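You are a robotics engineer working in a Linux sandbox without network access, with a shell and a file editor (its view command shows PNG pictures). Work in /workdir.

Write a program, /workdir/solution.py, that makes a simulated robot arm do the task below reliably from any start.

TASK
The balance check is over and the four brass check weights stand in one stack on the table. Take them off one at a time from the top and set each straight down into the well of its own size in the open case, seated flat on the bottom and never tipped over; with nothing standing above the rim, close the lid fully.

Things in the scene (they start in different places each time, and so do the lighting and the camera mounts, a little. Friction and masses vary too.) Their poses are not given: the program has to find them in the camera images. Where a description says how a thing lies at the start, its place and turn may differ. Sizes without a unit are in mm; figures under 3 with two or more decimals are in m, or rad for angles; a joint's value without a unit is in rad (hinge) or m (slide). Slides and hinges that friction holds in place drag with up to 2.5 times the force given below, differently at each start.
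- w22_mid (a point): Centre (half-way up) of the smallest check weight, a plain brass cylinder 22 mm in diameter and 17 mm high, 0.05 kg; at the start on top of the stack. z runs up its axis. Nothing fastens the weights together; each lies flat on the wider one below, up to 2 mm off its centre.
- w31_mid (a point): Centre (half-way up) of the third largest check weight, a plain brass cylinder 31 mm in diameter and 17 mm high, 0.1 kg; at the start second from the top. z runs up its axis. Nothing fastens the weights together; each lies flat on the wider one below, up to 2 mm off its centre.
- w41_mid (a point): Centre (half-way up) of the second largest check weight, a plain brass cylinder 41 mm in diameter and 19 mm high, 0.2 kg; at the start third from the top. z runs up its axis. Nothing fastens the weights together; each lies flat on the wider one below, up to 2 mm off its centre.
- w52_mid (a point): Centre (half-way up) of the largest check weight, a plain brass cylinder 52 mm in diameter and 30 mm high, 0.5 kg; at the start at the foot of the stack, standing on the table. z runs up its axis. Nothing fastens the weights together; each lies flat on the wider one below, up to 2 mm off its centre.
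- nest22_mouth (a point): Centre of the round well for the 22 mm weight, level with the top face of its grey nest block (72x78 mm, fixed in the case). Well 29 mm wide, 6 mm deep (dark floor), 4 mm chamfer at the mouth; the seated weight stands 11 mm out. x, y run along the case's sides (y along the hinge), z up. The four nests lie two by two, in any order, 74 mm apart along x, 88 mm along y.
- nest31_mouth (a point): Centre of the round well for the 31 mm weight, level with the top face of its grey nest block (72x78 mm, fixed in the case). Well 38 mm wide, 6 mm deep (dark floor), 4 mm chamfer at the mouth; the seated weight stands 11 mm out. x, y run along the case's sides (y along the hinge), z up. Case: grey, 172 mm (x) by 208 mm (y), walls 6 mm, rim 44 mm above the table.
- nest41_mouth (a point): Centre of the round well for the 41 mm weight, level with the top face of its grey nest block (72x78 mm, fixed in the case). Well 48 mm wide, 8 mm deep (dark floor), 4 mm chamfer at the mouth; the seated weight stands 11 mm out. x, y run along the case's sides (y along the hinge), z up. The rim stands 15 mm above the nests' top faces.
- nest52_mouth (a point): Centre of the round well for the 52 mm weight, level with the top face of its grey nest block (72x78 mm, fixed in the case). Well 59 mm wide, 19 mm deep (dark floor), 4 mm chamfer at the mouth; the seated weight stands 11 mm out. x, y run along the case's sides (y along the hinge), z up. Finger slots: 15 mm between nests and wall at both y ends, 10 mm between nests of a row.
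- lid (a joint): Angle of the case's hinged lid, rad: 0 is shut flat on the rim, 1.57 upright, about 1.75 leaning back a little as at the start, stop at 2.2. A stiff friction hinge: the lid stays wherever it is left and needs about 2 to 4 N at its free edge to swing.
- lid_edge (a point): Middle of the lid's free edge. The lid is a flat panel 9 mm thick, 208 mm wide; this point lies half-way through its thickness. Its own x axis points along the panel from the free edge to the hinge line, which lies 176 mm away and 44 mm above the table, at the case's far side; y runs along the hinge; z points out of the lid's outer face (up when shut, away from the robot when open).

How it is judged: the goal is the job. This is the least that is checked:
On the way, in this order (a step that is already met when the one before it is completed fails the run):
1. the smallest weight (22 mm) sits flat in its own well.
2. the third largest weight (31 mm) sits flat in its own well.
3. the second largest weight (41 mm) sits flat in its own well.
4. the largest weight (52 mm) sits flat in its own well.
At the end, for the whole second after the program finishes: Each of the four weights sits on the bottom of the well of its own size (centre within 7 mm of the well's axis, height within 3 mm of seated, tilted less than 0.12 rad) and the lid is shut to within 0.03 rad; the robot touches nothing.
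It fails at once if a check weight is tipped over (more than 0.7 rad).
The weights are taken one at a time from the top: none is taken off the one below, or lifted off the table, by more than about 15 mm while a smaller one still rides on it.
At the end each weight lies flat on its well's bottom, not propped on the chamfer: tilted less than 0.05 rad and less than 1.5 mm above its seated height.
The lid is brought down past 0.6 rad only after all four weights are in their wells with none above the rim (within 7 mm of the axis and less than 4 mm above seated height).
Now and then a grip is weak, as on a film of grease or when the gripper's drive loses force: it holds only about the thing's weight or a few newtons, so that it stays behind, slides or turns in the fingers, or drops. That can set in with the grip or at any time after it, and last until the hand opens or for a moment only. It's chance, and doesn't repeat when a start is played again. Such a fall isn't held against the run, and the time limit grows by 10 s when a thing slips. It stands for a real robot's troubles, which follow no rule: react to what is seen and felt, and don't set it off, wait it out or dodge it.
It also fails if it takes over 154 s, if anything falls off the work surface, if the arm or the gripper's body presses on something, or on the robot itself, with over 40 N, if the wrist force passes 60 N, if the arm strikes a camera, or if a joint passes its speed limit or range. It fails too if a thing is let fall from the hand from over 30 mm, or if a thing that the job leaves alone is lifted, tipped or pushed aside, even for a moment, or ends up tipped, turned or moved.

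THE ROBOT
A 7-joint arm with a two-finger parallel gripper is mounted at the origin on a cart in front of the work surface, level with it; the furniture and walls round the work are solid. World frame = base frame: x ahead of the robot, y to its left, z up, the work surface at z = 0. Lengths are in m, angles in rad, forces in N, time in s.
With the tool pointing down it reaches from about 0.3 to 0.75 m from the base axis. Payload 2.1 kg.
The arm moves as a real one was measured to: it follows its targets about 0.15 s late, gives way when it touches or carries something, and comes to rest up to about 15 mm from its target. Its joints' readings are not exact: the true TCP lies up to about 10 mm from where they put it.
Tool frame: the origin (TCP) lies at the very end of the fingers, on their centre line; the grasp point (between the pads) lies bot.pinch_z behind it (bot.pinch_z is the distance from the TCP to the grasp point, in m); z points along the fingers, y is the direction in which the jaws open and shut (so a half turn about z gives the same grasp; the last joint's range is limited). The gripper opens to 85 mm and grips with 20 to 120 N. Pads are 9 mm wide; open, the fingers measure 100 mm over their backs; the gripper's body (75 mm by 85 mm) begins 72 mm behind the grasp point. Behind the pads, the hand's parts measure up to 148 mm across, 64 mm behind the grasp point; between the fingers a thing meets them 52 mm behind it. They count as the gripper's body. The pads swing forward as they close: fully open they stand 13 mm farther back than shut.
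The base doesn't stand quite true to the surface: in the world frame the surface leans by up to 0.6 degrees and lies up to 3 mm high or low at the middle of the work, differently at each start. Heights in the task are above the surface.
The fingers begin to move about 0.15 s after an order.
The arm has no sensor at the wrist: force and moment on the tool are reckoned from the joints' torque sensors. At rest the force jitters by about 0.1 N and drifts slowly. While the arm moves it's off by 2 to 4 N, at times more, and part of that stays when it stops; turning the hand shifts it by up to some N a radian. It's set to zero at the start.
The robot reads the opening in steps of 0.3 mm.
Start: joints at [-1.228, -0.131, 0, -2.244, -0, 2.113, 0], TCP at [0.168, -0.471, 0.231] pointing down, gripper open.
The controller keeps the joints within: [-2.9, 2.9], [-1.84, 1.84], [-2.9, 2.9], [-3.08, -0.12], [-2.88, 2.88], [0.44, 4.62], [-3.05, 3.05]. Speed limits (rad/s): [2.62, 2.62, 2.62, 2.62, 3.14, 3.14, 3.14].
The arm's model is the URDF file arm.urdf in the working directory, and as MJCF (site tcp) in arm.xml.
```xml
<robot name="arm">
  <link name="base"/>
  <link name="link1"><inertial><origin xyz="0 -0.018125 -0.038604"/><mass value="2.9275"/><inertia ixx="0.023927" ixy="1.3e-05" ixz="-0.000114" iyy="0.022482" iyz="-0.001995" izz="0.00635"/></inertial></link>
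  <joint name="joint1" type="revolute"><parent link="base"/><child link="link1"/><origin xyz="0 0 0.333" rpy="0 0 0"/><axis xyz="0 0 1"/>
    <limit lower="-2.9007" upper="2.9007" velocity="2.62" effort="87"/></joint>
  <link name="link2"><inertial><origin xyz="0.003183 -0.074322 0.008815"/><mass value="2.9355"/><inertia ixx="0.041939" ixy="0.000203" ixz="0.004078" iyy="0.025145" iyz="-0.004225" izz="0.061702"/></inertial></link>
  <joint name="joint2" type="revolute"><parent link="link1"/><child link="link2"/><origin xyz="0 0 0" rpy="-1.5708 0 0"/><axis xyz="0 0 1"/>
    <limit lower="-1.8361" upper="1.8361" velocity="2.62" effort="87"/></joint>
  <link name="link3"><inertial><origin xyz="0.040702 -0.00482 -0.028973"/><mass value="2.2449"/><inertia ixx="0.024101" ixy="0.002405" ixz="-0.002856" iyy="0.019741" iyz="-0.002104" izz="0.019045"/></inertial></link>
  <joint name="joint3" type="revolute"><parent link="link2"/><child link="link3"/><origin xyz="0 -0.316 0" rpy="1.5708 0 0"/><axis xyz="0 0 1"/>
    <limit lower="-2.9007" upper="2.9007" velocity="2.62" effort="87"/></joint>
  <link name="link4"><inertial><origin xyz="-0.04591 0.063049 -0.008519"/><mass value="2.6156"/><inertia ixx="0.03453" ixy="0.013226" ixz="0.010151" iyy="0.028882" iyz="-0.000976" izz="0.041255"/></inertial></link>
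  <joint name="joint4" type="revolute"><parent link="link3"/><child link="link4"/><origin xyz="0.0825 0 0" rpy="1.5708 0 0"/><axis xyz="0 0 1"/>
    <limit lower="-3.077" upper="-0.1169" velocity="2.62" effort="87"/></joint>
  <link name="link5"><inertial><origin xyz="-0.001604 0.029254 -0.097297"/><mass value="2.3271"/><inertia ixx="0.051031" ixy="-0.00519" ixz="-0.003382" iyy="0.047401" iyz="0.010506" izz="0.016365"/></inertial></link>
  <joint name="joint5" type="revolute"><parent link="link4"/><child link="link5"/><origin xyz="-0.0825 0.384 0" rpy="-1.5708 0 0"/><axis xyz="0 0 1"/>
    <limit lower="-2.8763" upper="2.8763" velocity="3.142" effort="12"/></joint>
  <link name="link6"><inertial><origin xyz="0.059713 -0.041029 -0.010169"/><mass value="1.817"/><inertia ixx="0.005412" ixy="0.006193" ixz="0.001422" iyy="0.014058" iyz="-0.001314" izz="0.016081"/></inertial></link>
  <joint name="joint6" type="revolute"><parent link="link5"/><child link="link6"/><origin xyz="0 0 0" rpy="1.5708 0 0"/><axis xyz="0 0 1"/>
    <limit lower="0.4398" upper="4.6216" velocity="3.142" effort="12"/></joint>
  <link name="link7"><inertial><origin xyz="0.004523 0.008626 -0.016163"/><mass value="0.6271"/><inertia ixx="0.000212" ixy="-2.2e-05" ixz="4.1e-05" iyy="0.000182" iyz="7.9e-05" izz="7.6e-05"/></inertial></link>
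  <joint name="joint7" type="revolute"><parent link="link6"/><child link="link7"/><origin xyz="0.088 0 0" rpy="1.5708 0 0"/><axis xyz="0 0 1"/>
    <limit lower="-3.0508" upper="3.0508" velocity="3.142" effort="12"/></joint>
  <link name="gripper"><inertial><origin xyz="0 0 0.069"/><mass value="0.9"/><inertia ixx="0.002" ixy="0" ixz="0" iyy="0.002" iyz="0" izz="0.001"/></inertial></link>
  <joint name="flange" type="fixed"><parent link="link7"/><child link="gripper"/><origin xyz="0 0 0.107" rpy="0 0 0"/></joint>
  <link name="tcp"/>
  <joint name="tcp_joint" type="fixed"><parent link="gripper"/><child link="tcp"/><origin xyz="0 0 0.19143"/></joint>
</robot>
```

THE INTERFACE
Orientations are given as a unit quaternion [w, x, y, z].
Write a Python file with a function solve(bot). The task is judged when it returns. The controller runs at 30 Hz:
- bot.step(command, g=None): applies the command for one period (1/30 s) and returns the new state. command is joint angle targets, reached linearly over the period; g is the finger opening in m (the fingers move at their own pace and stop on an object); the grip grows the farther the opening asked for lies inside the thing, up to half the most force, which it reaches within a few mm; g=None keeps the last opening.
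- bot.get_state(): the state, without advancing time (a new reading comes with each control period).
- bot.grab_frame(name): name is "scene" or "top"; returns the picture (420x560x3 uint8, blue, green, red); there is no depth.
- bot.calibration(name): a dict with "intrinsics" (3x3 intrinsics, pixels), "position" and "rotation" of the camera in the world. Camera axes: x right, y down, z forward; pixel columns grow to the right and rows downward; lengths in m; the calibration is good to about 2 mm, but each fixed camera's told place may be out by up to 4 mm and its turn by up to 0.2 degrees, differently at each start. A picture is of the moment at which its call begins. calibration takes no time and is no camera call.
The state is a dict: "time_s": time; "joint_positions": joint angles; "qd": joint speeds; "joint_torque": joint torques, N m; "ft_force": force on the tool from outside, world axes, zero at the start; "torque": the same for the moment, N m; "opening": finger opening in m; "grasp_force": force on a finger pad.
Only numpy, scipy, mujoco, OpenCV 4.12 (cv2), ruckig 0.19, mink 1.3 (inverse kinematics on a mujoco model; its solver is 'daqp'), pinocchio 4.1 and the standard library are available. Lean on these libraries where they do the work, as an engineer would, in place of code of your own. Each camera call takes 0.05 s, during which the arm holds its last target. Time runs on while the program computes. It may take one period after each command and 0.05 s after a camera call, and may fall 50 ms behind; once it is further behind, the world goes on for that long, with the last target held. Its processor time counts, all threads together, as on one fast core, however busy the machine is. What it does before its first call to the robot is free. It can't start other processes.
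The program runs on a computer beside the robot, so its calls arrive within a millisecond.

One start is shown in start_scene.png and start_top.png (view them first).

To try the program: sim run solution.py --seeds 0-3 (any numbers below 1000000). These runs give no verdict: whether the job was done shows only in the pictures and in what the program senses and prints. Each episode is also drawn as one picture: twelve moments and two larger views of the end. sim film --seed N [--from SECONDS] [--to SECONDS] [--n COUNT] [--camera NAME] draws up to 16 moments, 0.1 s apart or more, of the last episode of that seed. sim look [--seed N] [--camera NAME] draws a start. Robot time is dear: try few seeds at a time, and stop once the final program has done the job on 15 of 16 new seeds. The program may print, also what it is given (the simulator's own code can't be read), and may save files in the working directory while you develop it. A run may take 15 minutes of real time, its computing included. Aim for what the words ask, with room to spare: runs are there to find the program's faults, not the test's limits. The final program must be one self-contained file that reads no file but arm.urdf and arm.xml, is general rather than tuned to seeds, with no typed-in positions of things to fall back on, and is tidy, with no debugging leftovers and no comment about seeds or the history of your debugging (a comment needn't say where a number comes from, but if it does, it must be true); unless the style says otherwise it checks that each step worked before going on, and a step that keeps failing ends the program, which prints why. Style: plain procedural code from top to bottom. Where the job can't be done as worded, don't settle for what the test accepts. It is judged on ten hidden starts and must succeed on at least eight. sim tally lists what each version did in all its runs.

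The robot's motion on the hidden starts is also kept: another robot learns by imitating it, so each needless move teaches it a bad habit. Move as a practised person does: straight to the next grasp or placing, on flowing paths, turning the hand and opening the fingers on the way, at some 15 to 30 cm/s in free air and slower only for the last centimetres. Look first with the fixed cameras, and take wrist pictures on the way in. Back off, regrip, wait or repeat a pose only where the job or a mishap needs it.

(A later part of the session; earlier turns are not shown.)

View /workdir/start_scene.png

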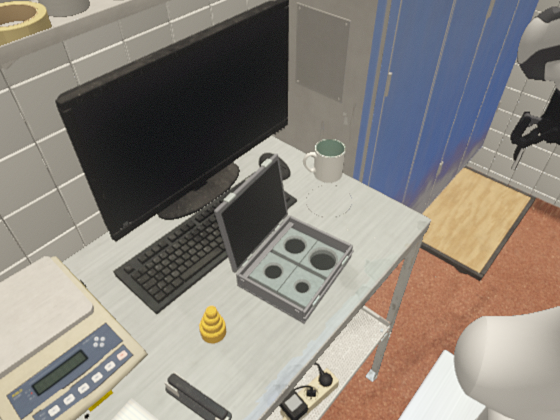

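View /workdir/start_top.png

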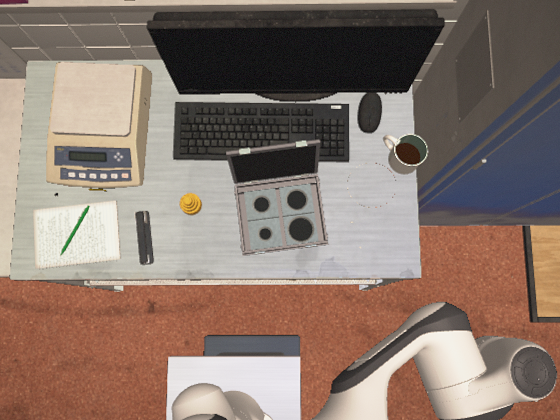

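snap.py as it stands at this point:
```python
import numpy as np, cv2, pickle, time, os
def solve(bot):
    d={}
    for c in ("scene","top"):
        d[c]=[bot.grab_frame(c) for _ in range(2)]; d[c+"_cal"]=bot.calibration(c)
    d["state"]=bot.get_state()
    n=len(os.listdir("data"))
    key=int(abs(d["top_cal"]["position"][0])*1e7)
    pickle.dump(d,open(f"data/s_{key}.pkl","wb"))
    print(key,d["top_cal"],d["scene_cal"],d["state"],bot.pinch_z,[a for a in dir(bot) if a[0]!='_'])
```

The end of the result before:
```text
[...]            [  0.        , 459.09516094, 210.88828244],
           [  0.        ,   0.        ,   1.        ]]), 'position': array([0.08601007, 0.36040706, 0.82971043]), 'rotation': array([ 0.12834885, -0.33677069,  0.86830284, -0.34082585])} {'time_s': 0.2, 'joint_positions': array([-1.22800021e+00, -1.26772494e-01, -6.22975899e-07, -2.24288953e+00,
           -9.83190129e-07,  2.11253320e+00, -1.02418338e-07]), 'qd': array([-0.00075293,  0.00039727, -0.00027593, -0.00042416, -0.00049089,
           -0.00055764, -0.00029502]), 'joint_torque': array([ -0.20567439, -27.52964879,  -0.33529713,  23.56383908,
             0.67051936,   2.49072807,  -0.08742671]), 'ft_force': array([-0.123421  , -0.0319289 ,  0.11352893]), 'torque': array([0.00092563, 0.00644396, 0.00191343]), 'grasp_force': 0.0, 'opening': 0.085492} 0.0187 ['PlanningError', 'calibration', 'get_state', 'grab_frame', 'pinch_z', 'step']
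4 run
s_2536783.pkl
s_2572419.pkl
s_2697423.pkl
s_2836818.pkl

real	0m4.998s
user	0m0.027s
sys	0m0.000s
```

```bash
cd /workdir; sim run snap.py --seeds 4-11 | grep -A1 printed | cut -c1-20; cat > common.py <<'E'
import numpy as np, cv2, pickle, glob
from scipy.spatial.transform import Rotation as Rot
def cam(c):
    q=c["rotation"]; return c["intrinsics"],Rot.from_quat([q[1],q[2],q[3],q[0]]).as_matrix(),np.array(c["position"])
def proj(C,P):
    K,R,p=C; X=(np.asarray(P)-p)@R; u=X@K.T; return u[...,:2]/u[...,2:]
D=[pickle.load(open(f,'rb')) for f in sorted(glob.glob('data/s_*.pkl'))]
E
cat > v.py <<'E'
from common import *
t=[cv2.resize(d['top'][0][110:290,130:430],None,fx=2,fy=2,interpolation=cv2.INTER_CUBIC) for d in D]
cv2.imwrite('pics/a.png',np.vstack([np.hstack(t[i:i+3]) for i in range(0,12,3)]))
d=D[0]
cv2.imwrite('pics/b.png',np.vstack([cv2.resize(d['top'][0][120:280,170:420],None,fx=5,fy=5,interpolation=cv2.INTER_CUBIC),cv2.resize(d['scene'][0][150:350,170:420],None,fx=5,fy=5,interpolation=cv2.INTER_CUBIC)]))
print(np.std(d['top'][0].astype(float)-d['top'][1]))
E
python v.py
```

View /workdir/pics/a.png

View /workdir/pics/b.png

```text
  printed:
    2816765 {'intrin
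--
  printed:
    2462503 {'intrin
--
  printed:
    2652073 {'intrin
--
  printed:
    2662362 {'intrin
--
  printed:
    2513413 {'intrin
--
  printed:
    2513993 {'intrin
--
  printed:
    2697844 {'intrin
--
  printed:
    2437325 {'intrin
2.28774647269603
```

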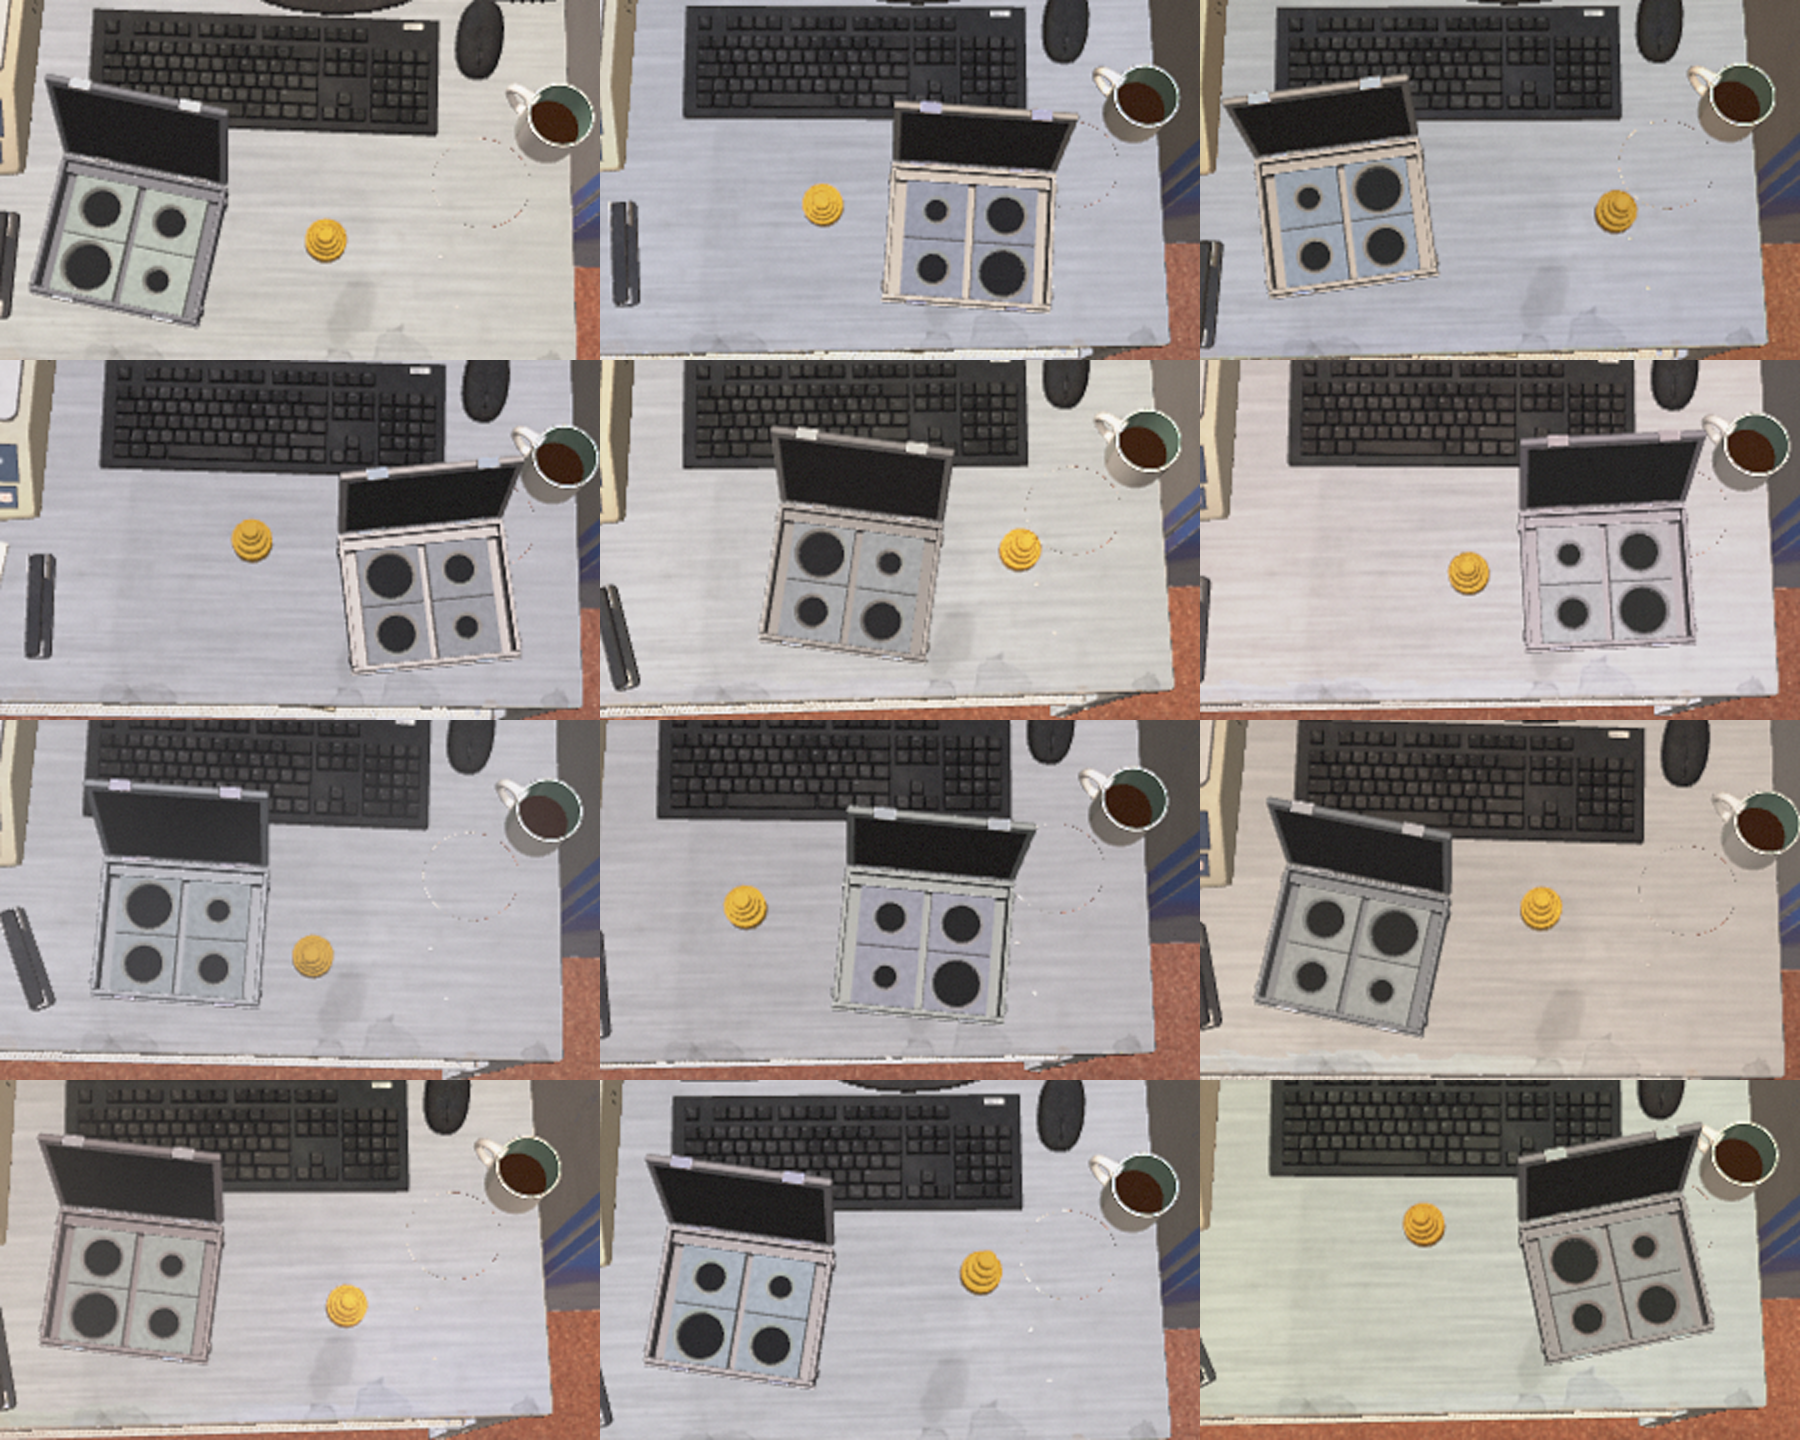

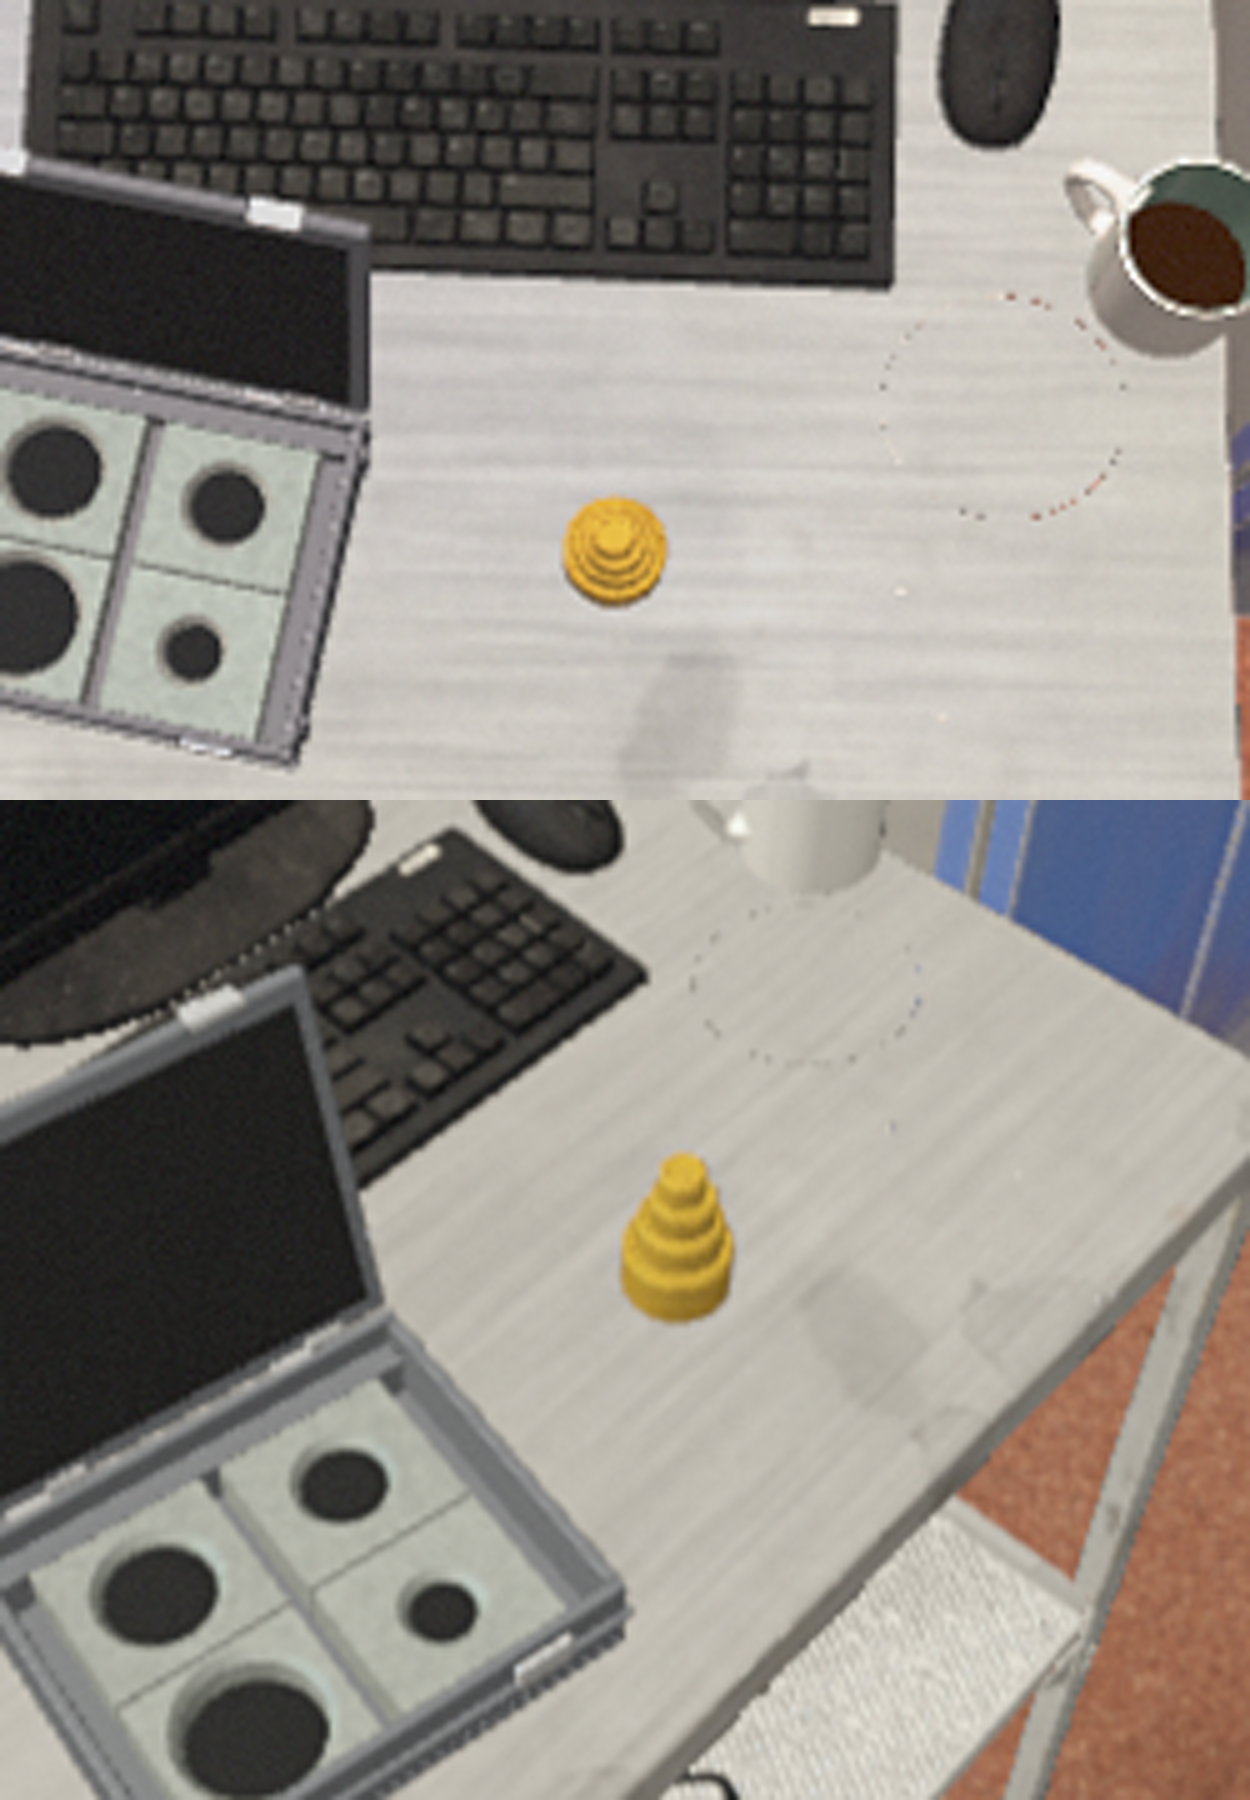

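```bash
cd /workdir; cat > ex1.py <<'E'
import numpy as np, cv2, pickle, mujoco
from scipy.spatial.transform import Rotation as Rot
M=mujoco.MjModel.from_xml_path("arm.xml"); Dd=mujoco.MjData(M)
def fk(q):
    Dd.qpos[:]=q; mujoco.mj_kinematics(M,Dd); mujoco.mj_comPos(M,Dd)
    return Dd.site_xpos[0].copy(),Dd.site_xmat[0].reshape(3,3).copy()
def ik(p,R,q):
    q=q.copy()
    for i in range(4):
        a,B=fk(q); J=np.zeros((6,7)); mujoco.mj_jacSite(M,Dd,J[:3],J[3:],0)
        e=np.r_[p-a,Rot.from_matrix(R@B.T).as_rotvec()]
        Ji=np.linalg.pinv(J); n=np.zeros(7); n[2]=-0.1*q[2]
        q+=Ji@e+(np.eye(7)-Ji@J)@n
    return q
def down(yaw,tilt=0): return Rot.from_euler('z',yaw).as_matrix()@Rot.from_euler('y',-tilt).as_matrix()@np.diag([1,-1,-1.])
def solve(bot):
    log=[];fr=[]
    cal={c:bot.calibration(c) for c in("scene","top")}
    def snap():
        s=bot.get_state(); fr.append((s,bot.grab_frame("scene"),bot.grab_frame("top")))
    snap()
    q=bot.get_state()["joint_positions"].copy(); p,R=fk(q); print(p,R)
    def go(p1,R1,T,g,hold=1.0):
        nonlocal q,p,R
        n=int(T*30); rv=Rot.from_matrix(R1@R.T).as_rotvec(); p1=np.array(p1)
        for i in range(1,n+int(hold*30)+1):
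            t=min(1,i/n); s=t**3*(10-15*t+6*t*t)
            q=ik(p+(p1-p)*s,Rot.from_rotvec(rv*s).as_matrix()@R,q)
            st=bot.step(q,g); log.append((q.copy(),g,st))
        p,R=p1,R1; snap(); print(np.round((fk(st["joint_positions"])[0]-p)*1e3,1),np.round((st["joint_positions"]-q)*1e3,1),st["ft_force"].round(1),st["opening"])
    go([.38,-.3,.2],down(-.5),1.5,.085)
    go([.42,-.1,.15],down(0),1.5,.085)
    go([.47,.08,.13],down(0),1.5,.085)
    go([.47,.08,.13],down(0),.1,.045)
    go([.47,.08,.13],down(-.8),1,.045)
    go([.47,.08,.13],down(.8),1.5,.045)
    go([.47,.08,.13],down(0,.35),1.5,.045)
    go([.47,.08,.13],down(0,-.35),1.5,.045)
    go([.47,.08,.12],down(0),1.5,.0)
    pickle.dump((cal,log,fr),open("data/ex1.pkl","wb"))
E
sim run ex1.py --seeds 0; cat > v.py <<'E'
from common import *
from ex1 import fk
cal,log,fr=pickle.load(open('data/ex1.pkl','rb'))
for k,c in ((1,'scene'),(2,'top')):
    t=[]
    for f in fr:
        p,R=fk(f[0]['joint_positions']); u=proj(cam(cal[c]),p)
        w=60 if c=='scene' else 90
        im=cv2.resize(cv2.getRectSubPix(f[k],(2*w,2*w),(u[0],u[1]-20)),(480,480),interpolation=cv2.INTER_CUBIC)
        cv2.circle(im,(240,240+int(20*240/w)),3,(0,0,255),-1); t.append(im)
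    t+=[t[0]*0]*2
    cv2.imwrite(f'pics/{c}.png',np.vstack([np.hstack(t[i:i+4]) for i in range(0,12,4)]))
E
python v.py
```

View /workdir/pics/scene.png

View /workdir/pics/top.png

```text
seed 0: ran (22.9 s)
  peaks (forces smoothed over 0.04 s; joint_speed as a share of its limit): {'wrist_N': 1.51, 'joint_speed': 0.61}
  printed:
    [ 0.1680349  -0.47082497  0.2295053 ] [[ 3.36122097e-01 -9.41817656e-01 -1.19965964e-03]
     [-9.41811575e-01 -3.36124238e-01  3.38434120e-03]
     [-3.59066697e-03 -7.69852466e-06 -9.99993554e-01]]
    [-5.   3.1 -1.7] [-16.5  -0.5  15.9  -0.8   0.  -18.4  16.4] [-2.7  0.9 -2.1] 0.084854
    [-1.8 -0.2 -2.3] [-16.   20.7  16.2  22.2   0.  -30.9  16.5] [-5.4 -1.8 -1.3] 0.084854
    [-5.2 -2.2 -1.4] [-17.9  -2.5  15.5  -3.5   0.1 -13.9 -22.9] [-5.5 -1.  -1.4] 0.084854
    [-5.2 -2.2 -1.4] [-17.8  -2.5  15.5  -3.5   0.1 -13.9 -22.9] [-5.6 -1.1 -1.3] 0.044979
    [-5.2 -2.1 -1.4] [-17.1  -2.5  14.9  -3.5   0.1 -13.9 -23.3] [-2.2  0.2 -0.2] 0.044979
    [-5.3 -1.4 -1.4] [ -9.   -2.5   8.1  -3.5   0.1 -13.9  16.9] [-4.6 -4.9 -0.2] 0.044979
    [ 0.3 -1.6 -5.7] [-15.1  22.1  17.7  20.5  23.2 -25.7 -32.9] [-4.  -1.4 -2.4] 0.044979
    [ 3.2 -3.  -4.8] [ 13.1  -2.6  -8.9 -16.1 -19.7  33.3  23.3] [-4.4 -1.6  0.8] 0.044979
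    [-0.6  0.3 -3.5] [ -4.8  23.8  -0.1  26.   19.8 -30.9 -30. ] [-3.5 -1.9 -0.7] 0.0
seed 0 drawn, picture: /workdir/pics/film_13_0.png
1 run
```

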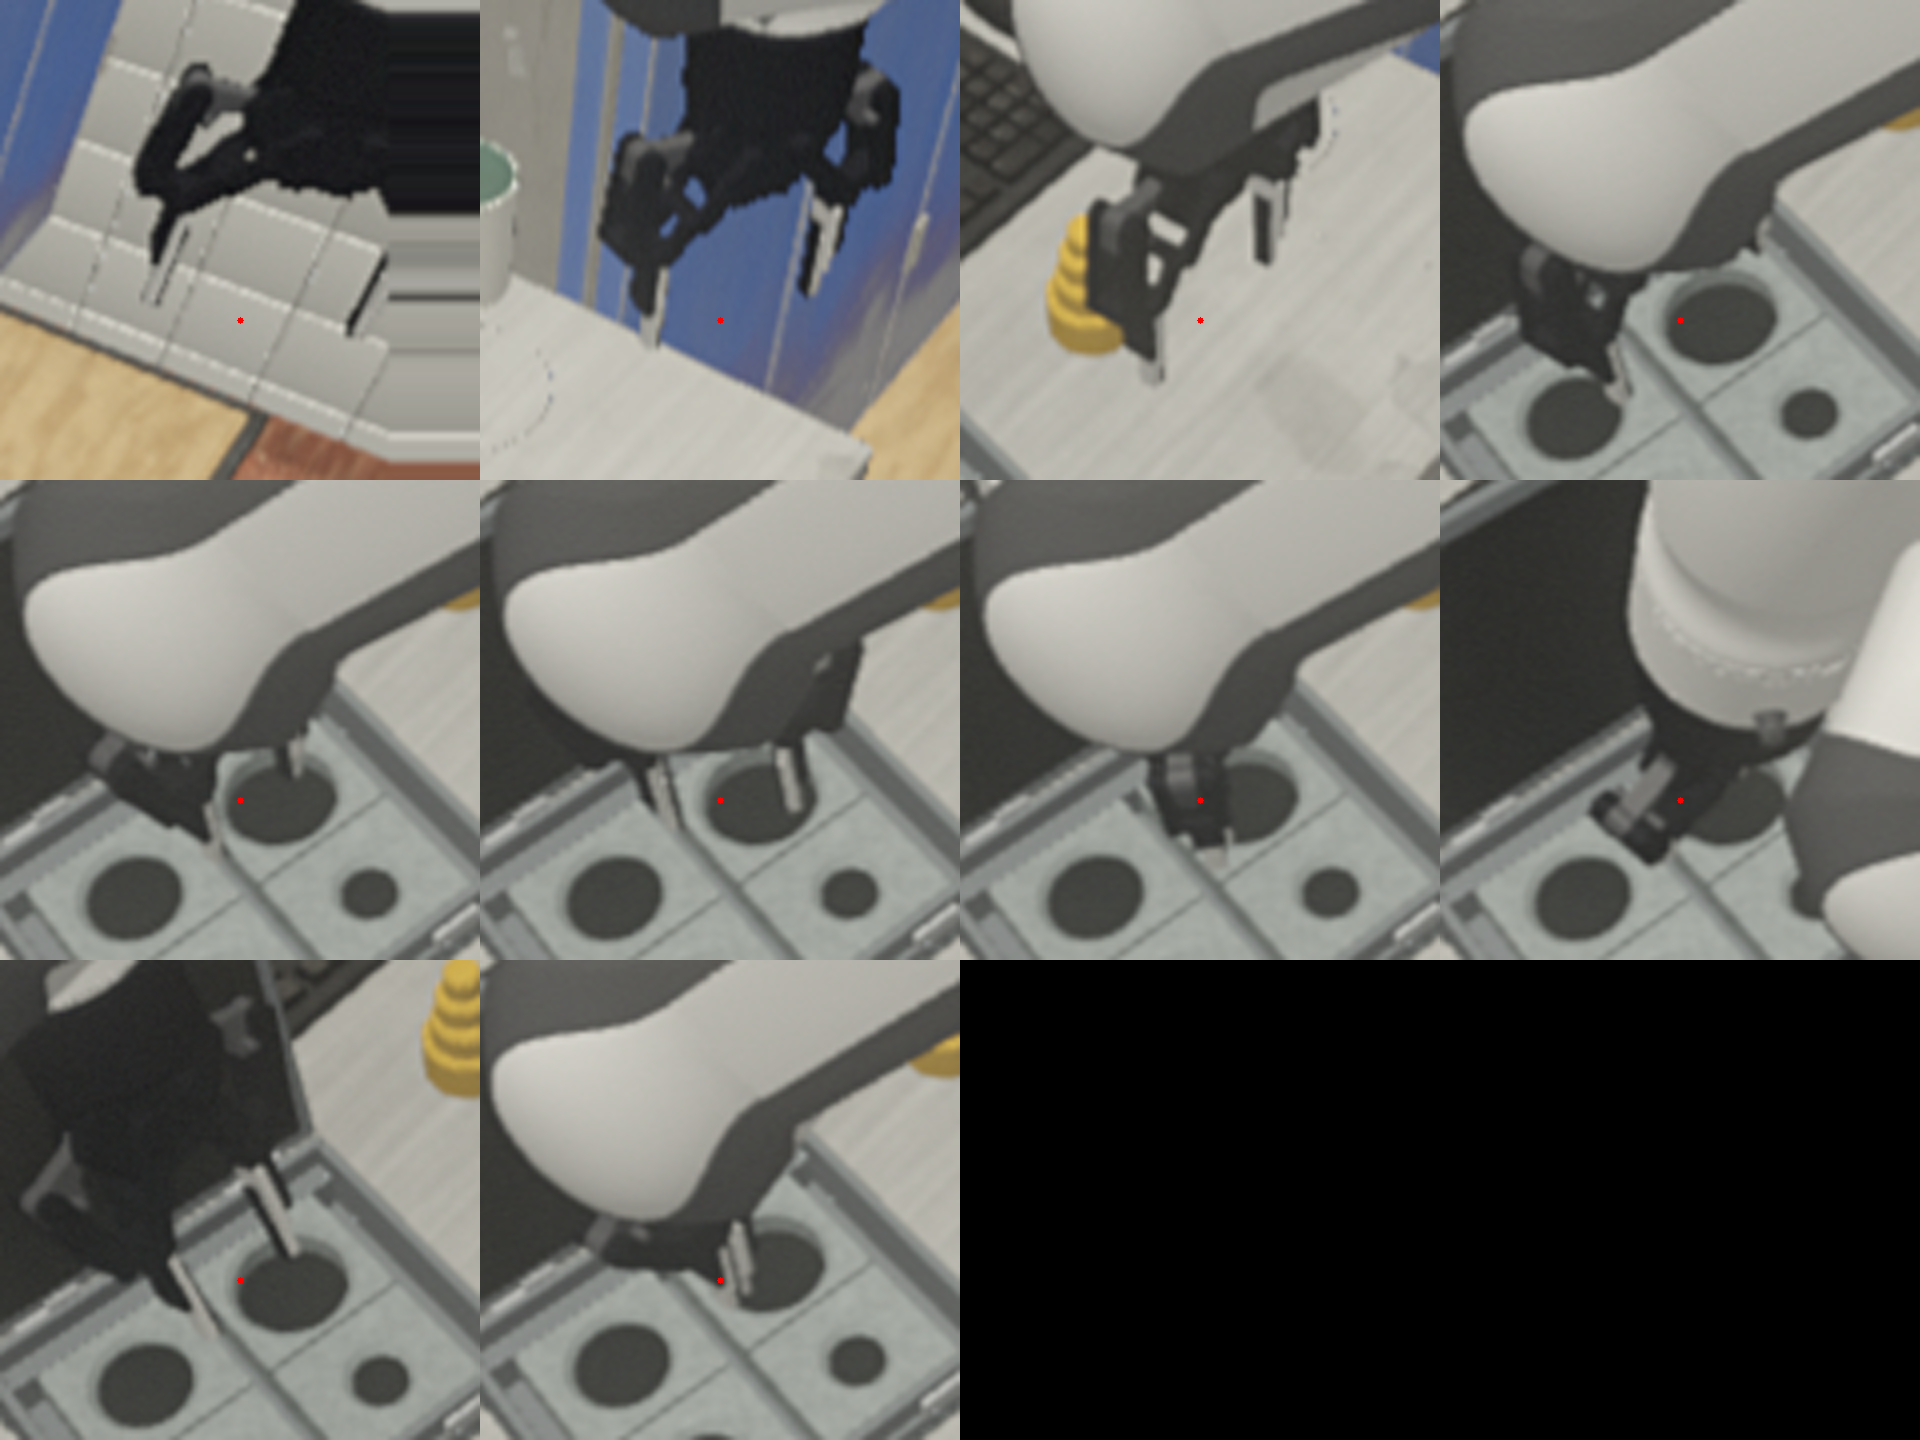

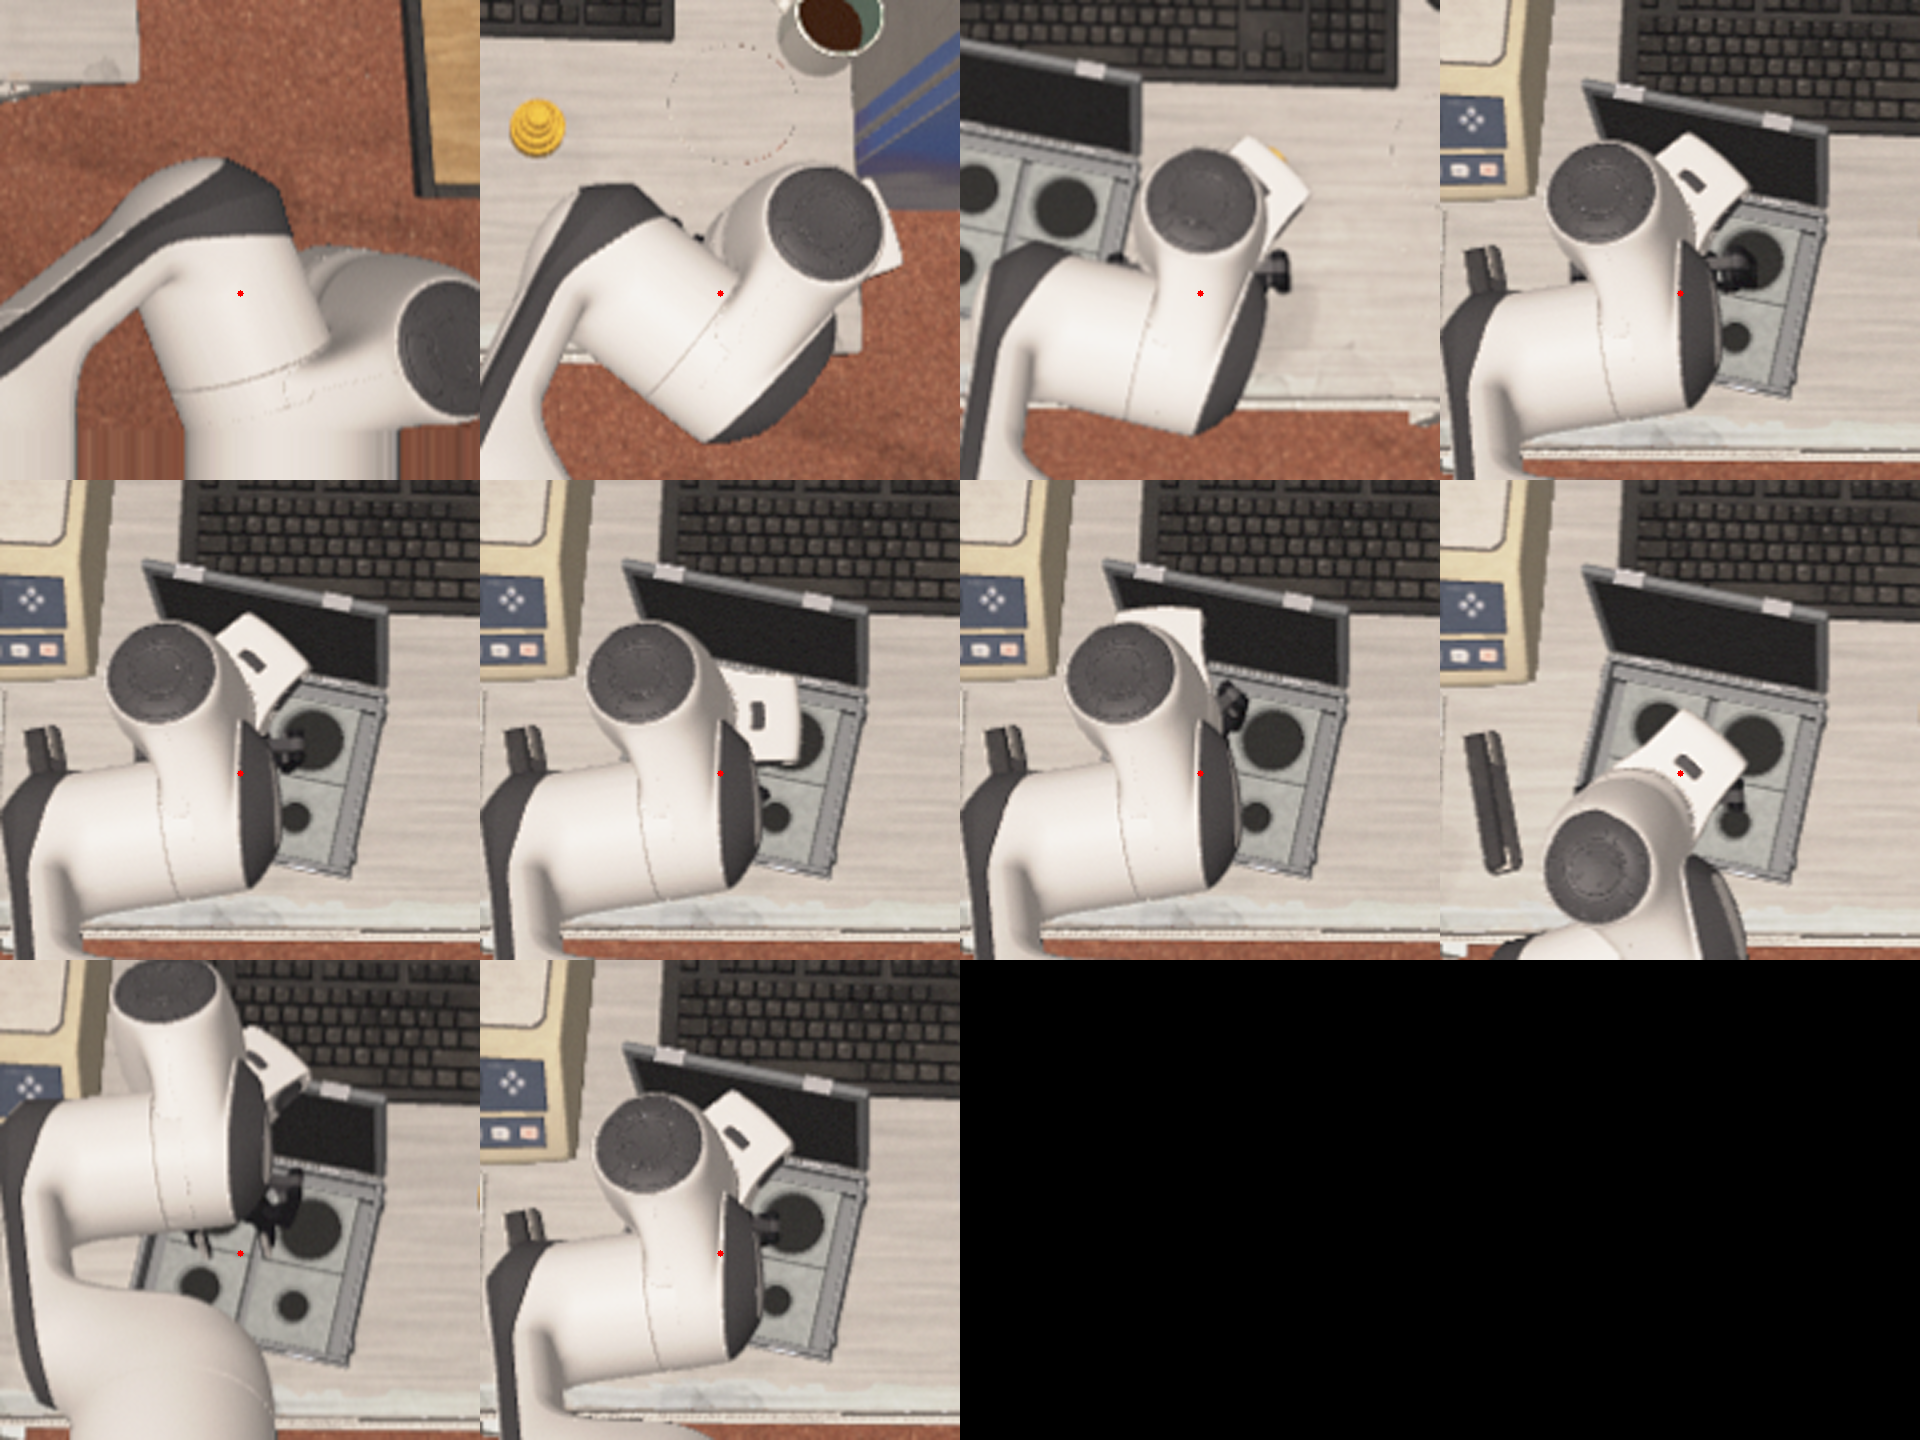

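```bash
cd /workdir; python -c "import matplotlib; print(matplotlib.__version__)"; cat > plot.py <<'E'
import numpy as np, cv2
COL=[(200,0,0),(0,150,0),(0,0,220),(0,150,200),(180,0,180),(150,150,0),(0,0,0)]
def plot(t,panels,fn,W=1600,H=190):
    out=[]
    for name,Y in panels:
        Y=np.asarray(Y,float).reshape(len(t),-1); im=np.full((H,W,3),255,np.uint8); lo,hi=np.nanmin(Y),np.nanmax(Y)+1e-9
        X=lambda a:(a-t[0])/(t[-1]-t[0])*(W-70)+60; Yp=lambda y:H-10-(y-lo)/(hi-lo)*(H-20)
        for s in np.arange(np.ceil(t[0]),t[-1]): cv2.line(im,(int(X(s)),0),(int(X(s)),H),(225,)*3); cv2.putText(im,f"{s:.0f}",(int(X(s)),H-2),0,.35,(90,)*3)
        for v in np.linspace(lo,hi,5): cv2.putText(im,f"{v:.3g}",(0,int(Yp(v))+4),0,.4,(0,0,0))
        if lo<0<hi: cv2.line(im,(60,int(Yp(0))),(W,int(Yp(0))),(180,)*3)
        for k in range(Y.shape[1]): cv2.polylines(im,[(np.c_[X(t),Yp(Y[:,k])]*16).astype(np.int32)],False,COL[k%7],1,cv2.LINE_AA,4)
        cv2.putText(im,name,(70,14),0,.5,(0,0,0)); im[-1]=0; out.append(im)
    cv2.imwrite(fn,np.vstack(out))
E
cat > idn.py <<'E'
from common import *
from ex1 import *
from plot import plot
from scipy.optimize import least_squares
cal,log,fr=pickle.load(open('data/ex1.pkl','rb'))
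t=np.array([l[2]['time_s'] for l in log]); c=np.array([l[0] for l in log]); q=np.array([l[2]['joint_positions'] for l in log]); qd=np.array([l[2]['qd'] for l in log]); tau=np.array([l[2]['joint_torque'] for l in log])
F=np.array([l[2]['ft_force'] for l in log])
Js=[];G=[];Ms=[]
for a,b in zip(q,qd):
    Dd.qpos[:]=a;Dd.qvel[:]=0;mujoco.mj_forward(M,Dd);J=np.zeros((6,7)); mujoco.mj_jac(M,Dd,J[:3],J[3:],Dd.xpos[-1],M.nbody-1);Js.append(J);G.append(Dd.qfrc_bias.copy());m=np.zeros((7,7));
    for i in range(7): mujoco.mj_mulM(M,Dd,m[i],np.eye(7)[i])
    Ms.append(m)
Js=np.array(Js);G=np.array(G);Ms=np.array(Ms)
K=np.diag([40,30,50,25,35,25,10.])+np.einsum('nki,k,nkj->nij',Js,[750,750,750,15,15,15],Js)
plot(t,[('e',(c-q)*1e3),('qd',qd),('Ke',np.einsum('nij,nj->ni',K,c-q)),('tau-G',tau-G),('F',F),('open',[l[2]['opening'] for l in log])],'pics/p.png')
E
python idn.py
```

View /workdir/pics/p.png

View /workdir/pics/film_13_0.png

```text
Traceback (most recent call last):
  File "<string>", line 1, in <module>
    import matplotlib; print(matplotlib.__version__)
    ^^^^^^^^^^^^^^^^^
ModuleNotFoundError: No module named 'matplotlib'
```

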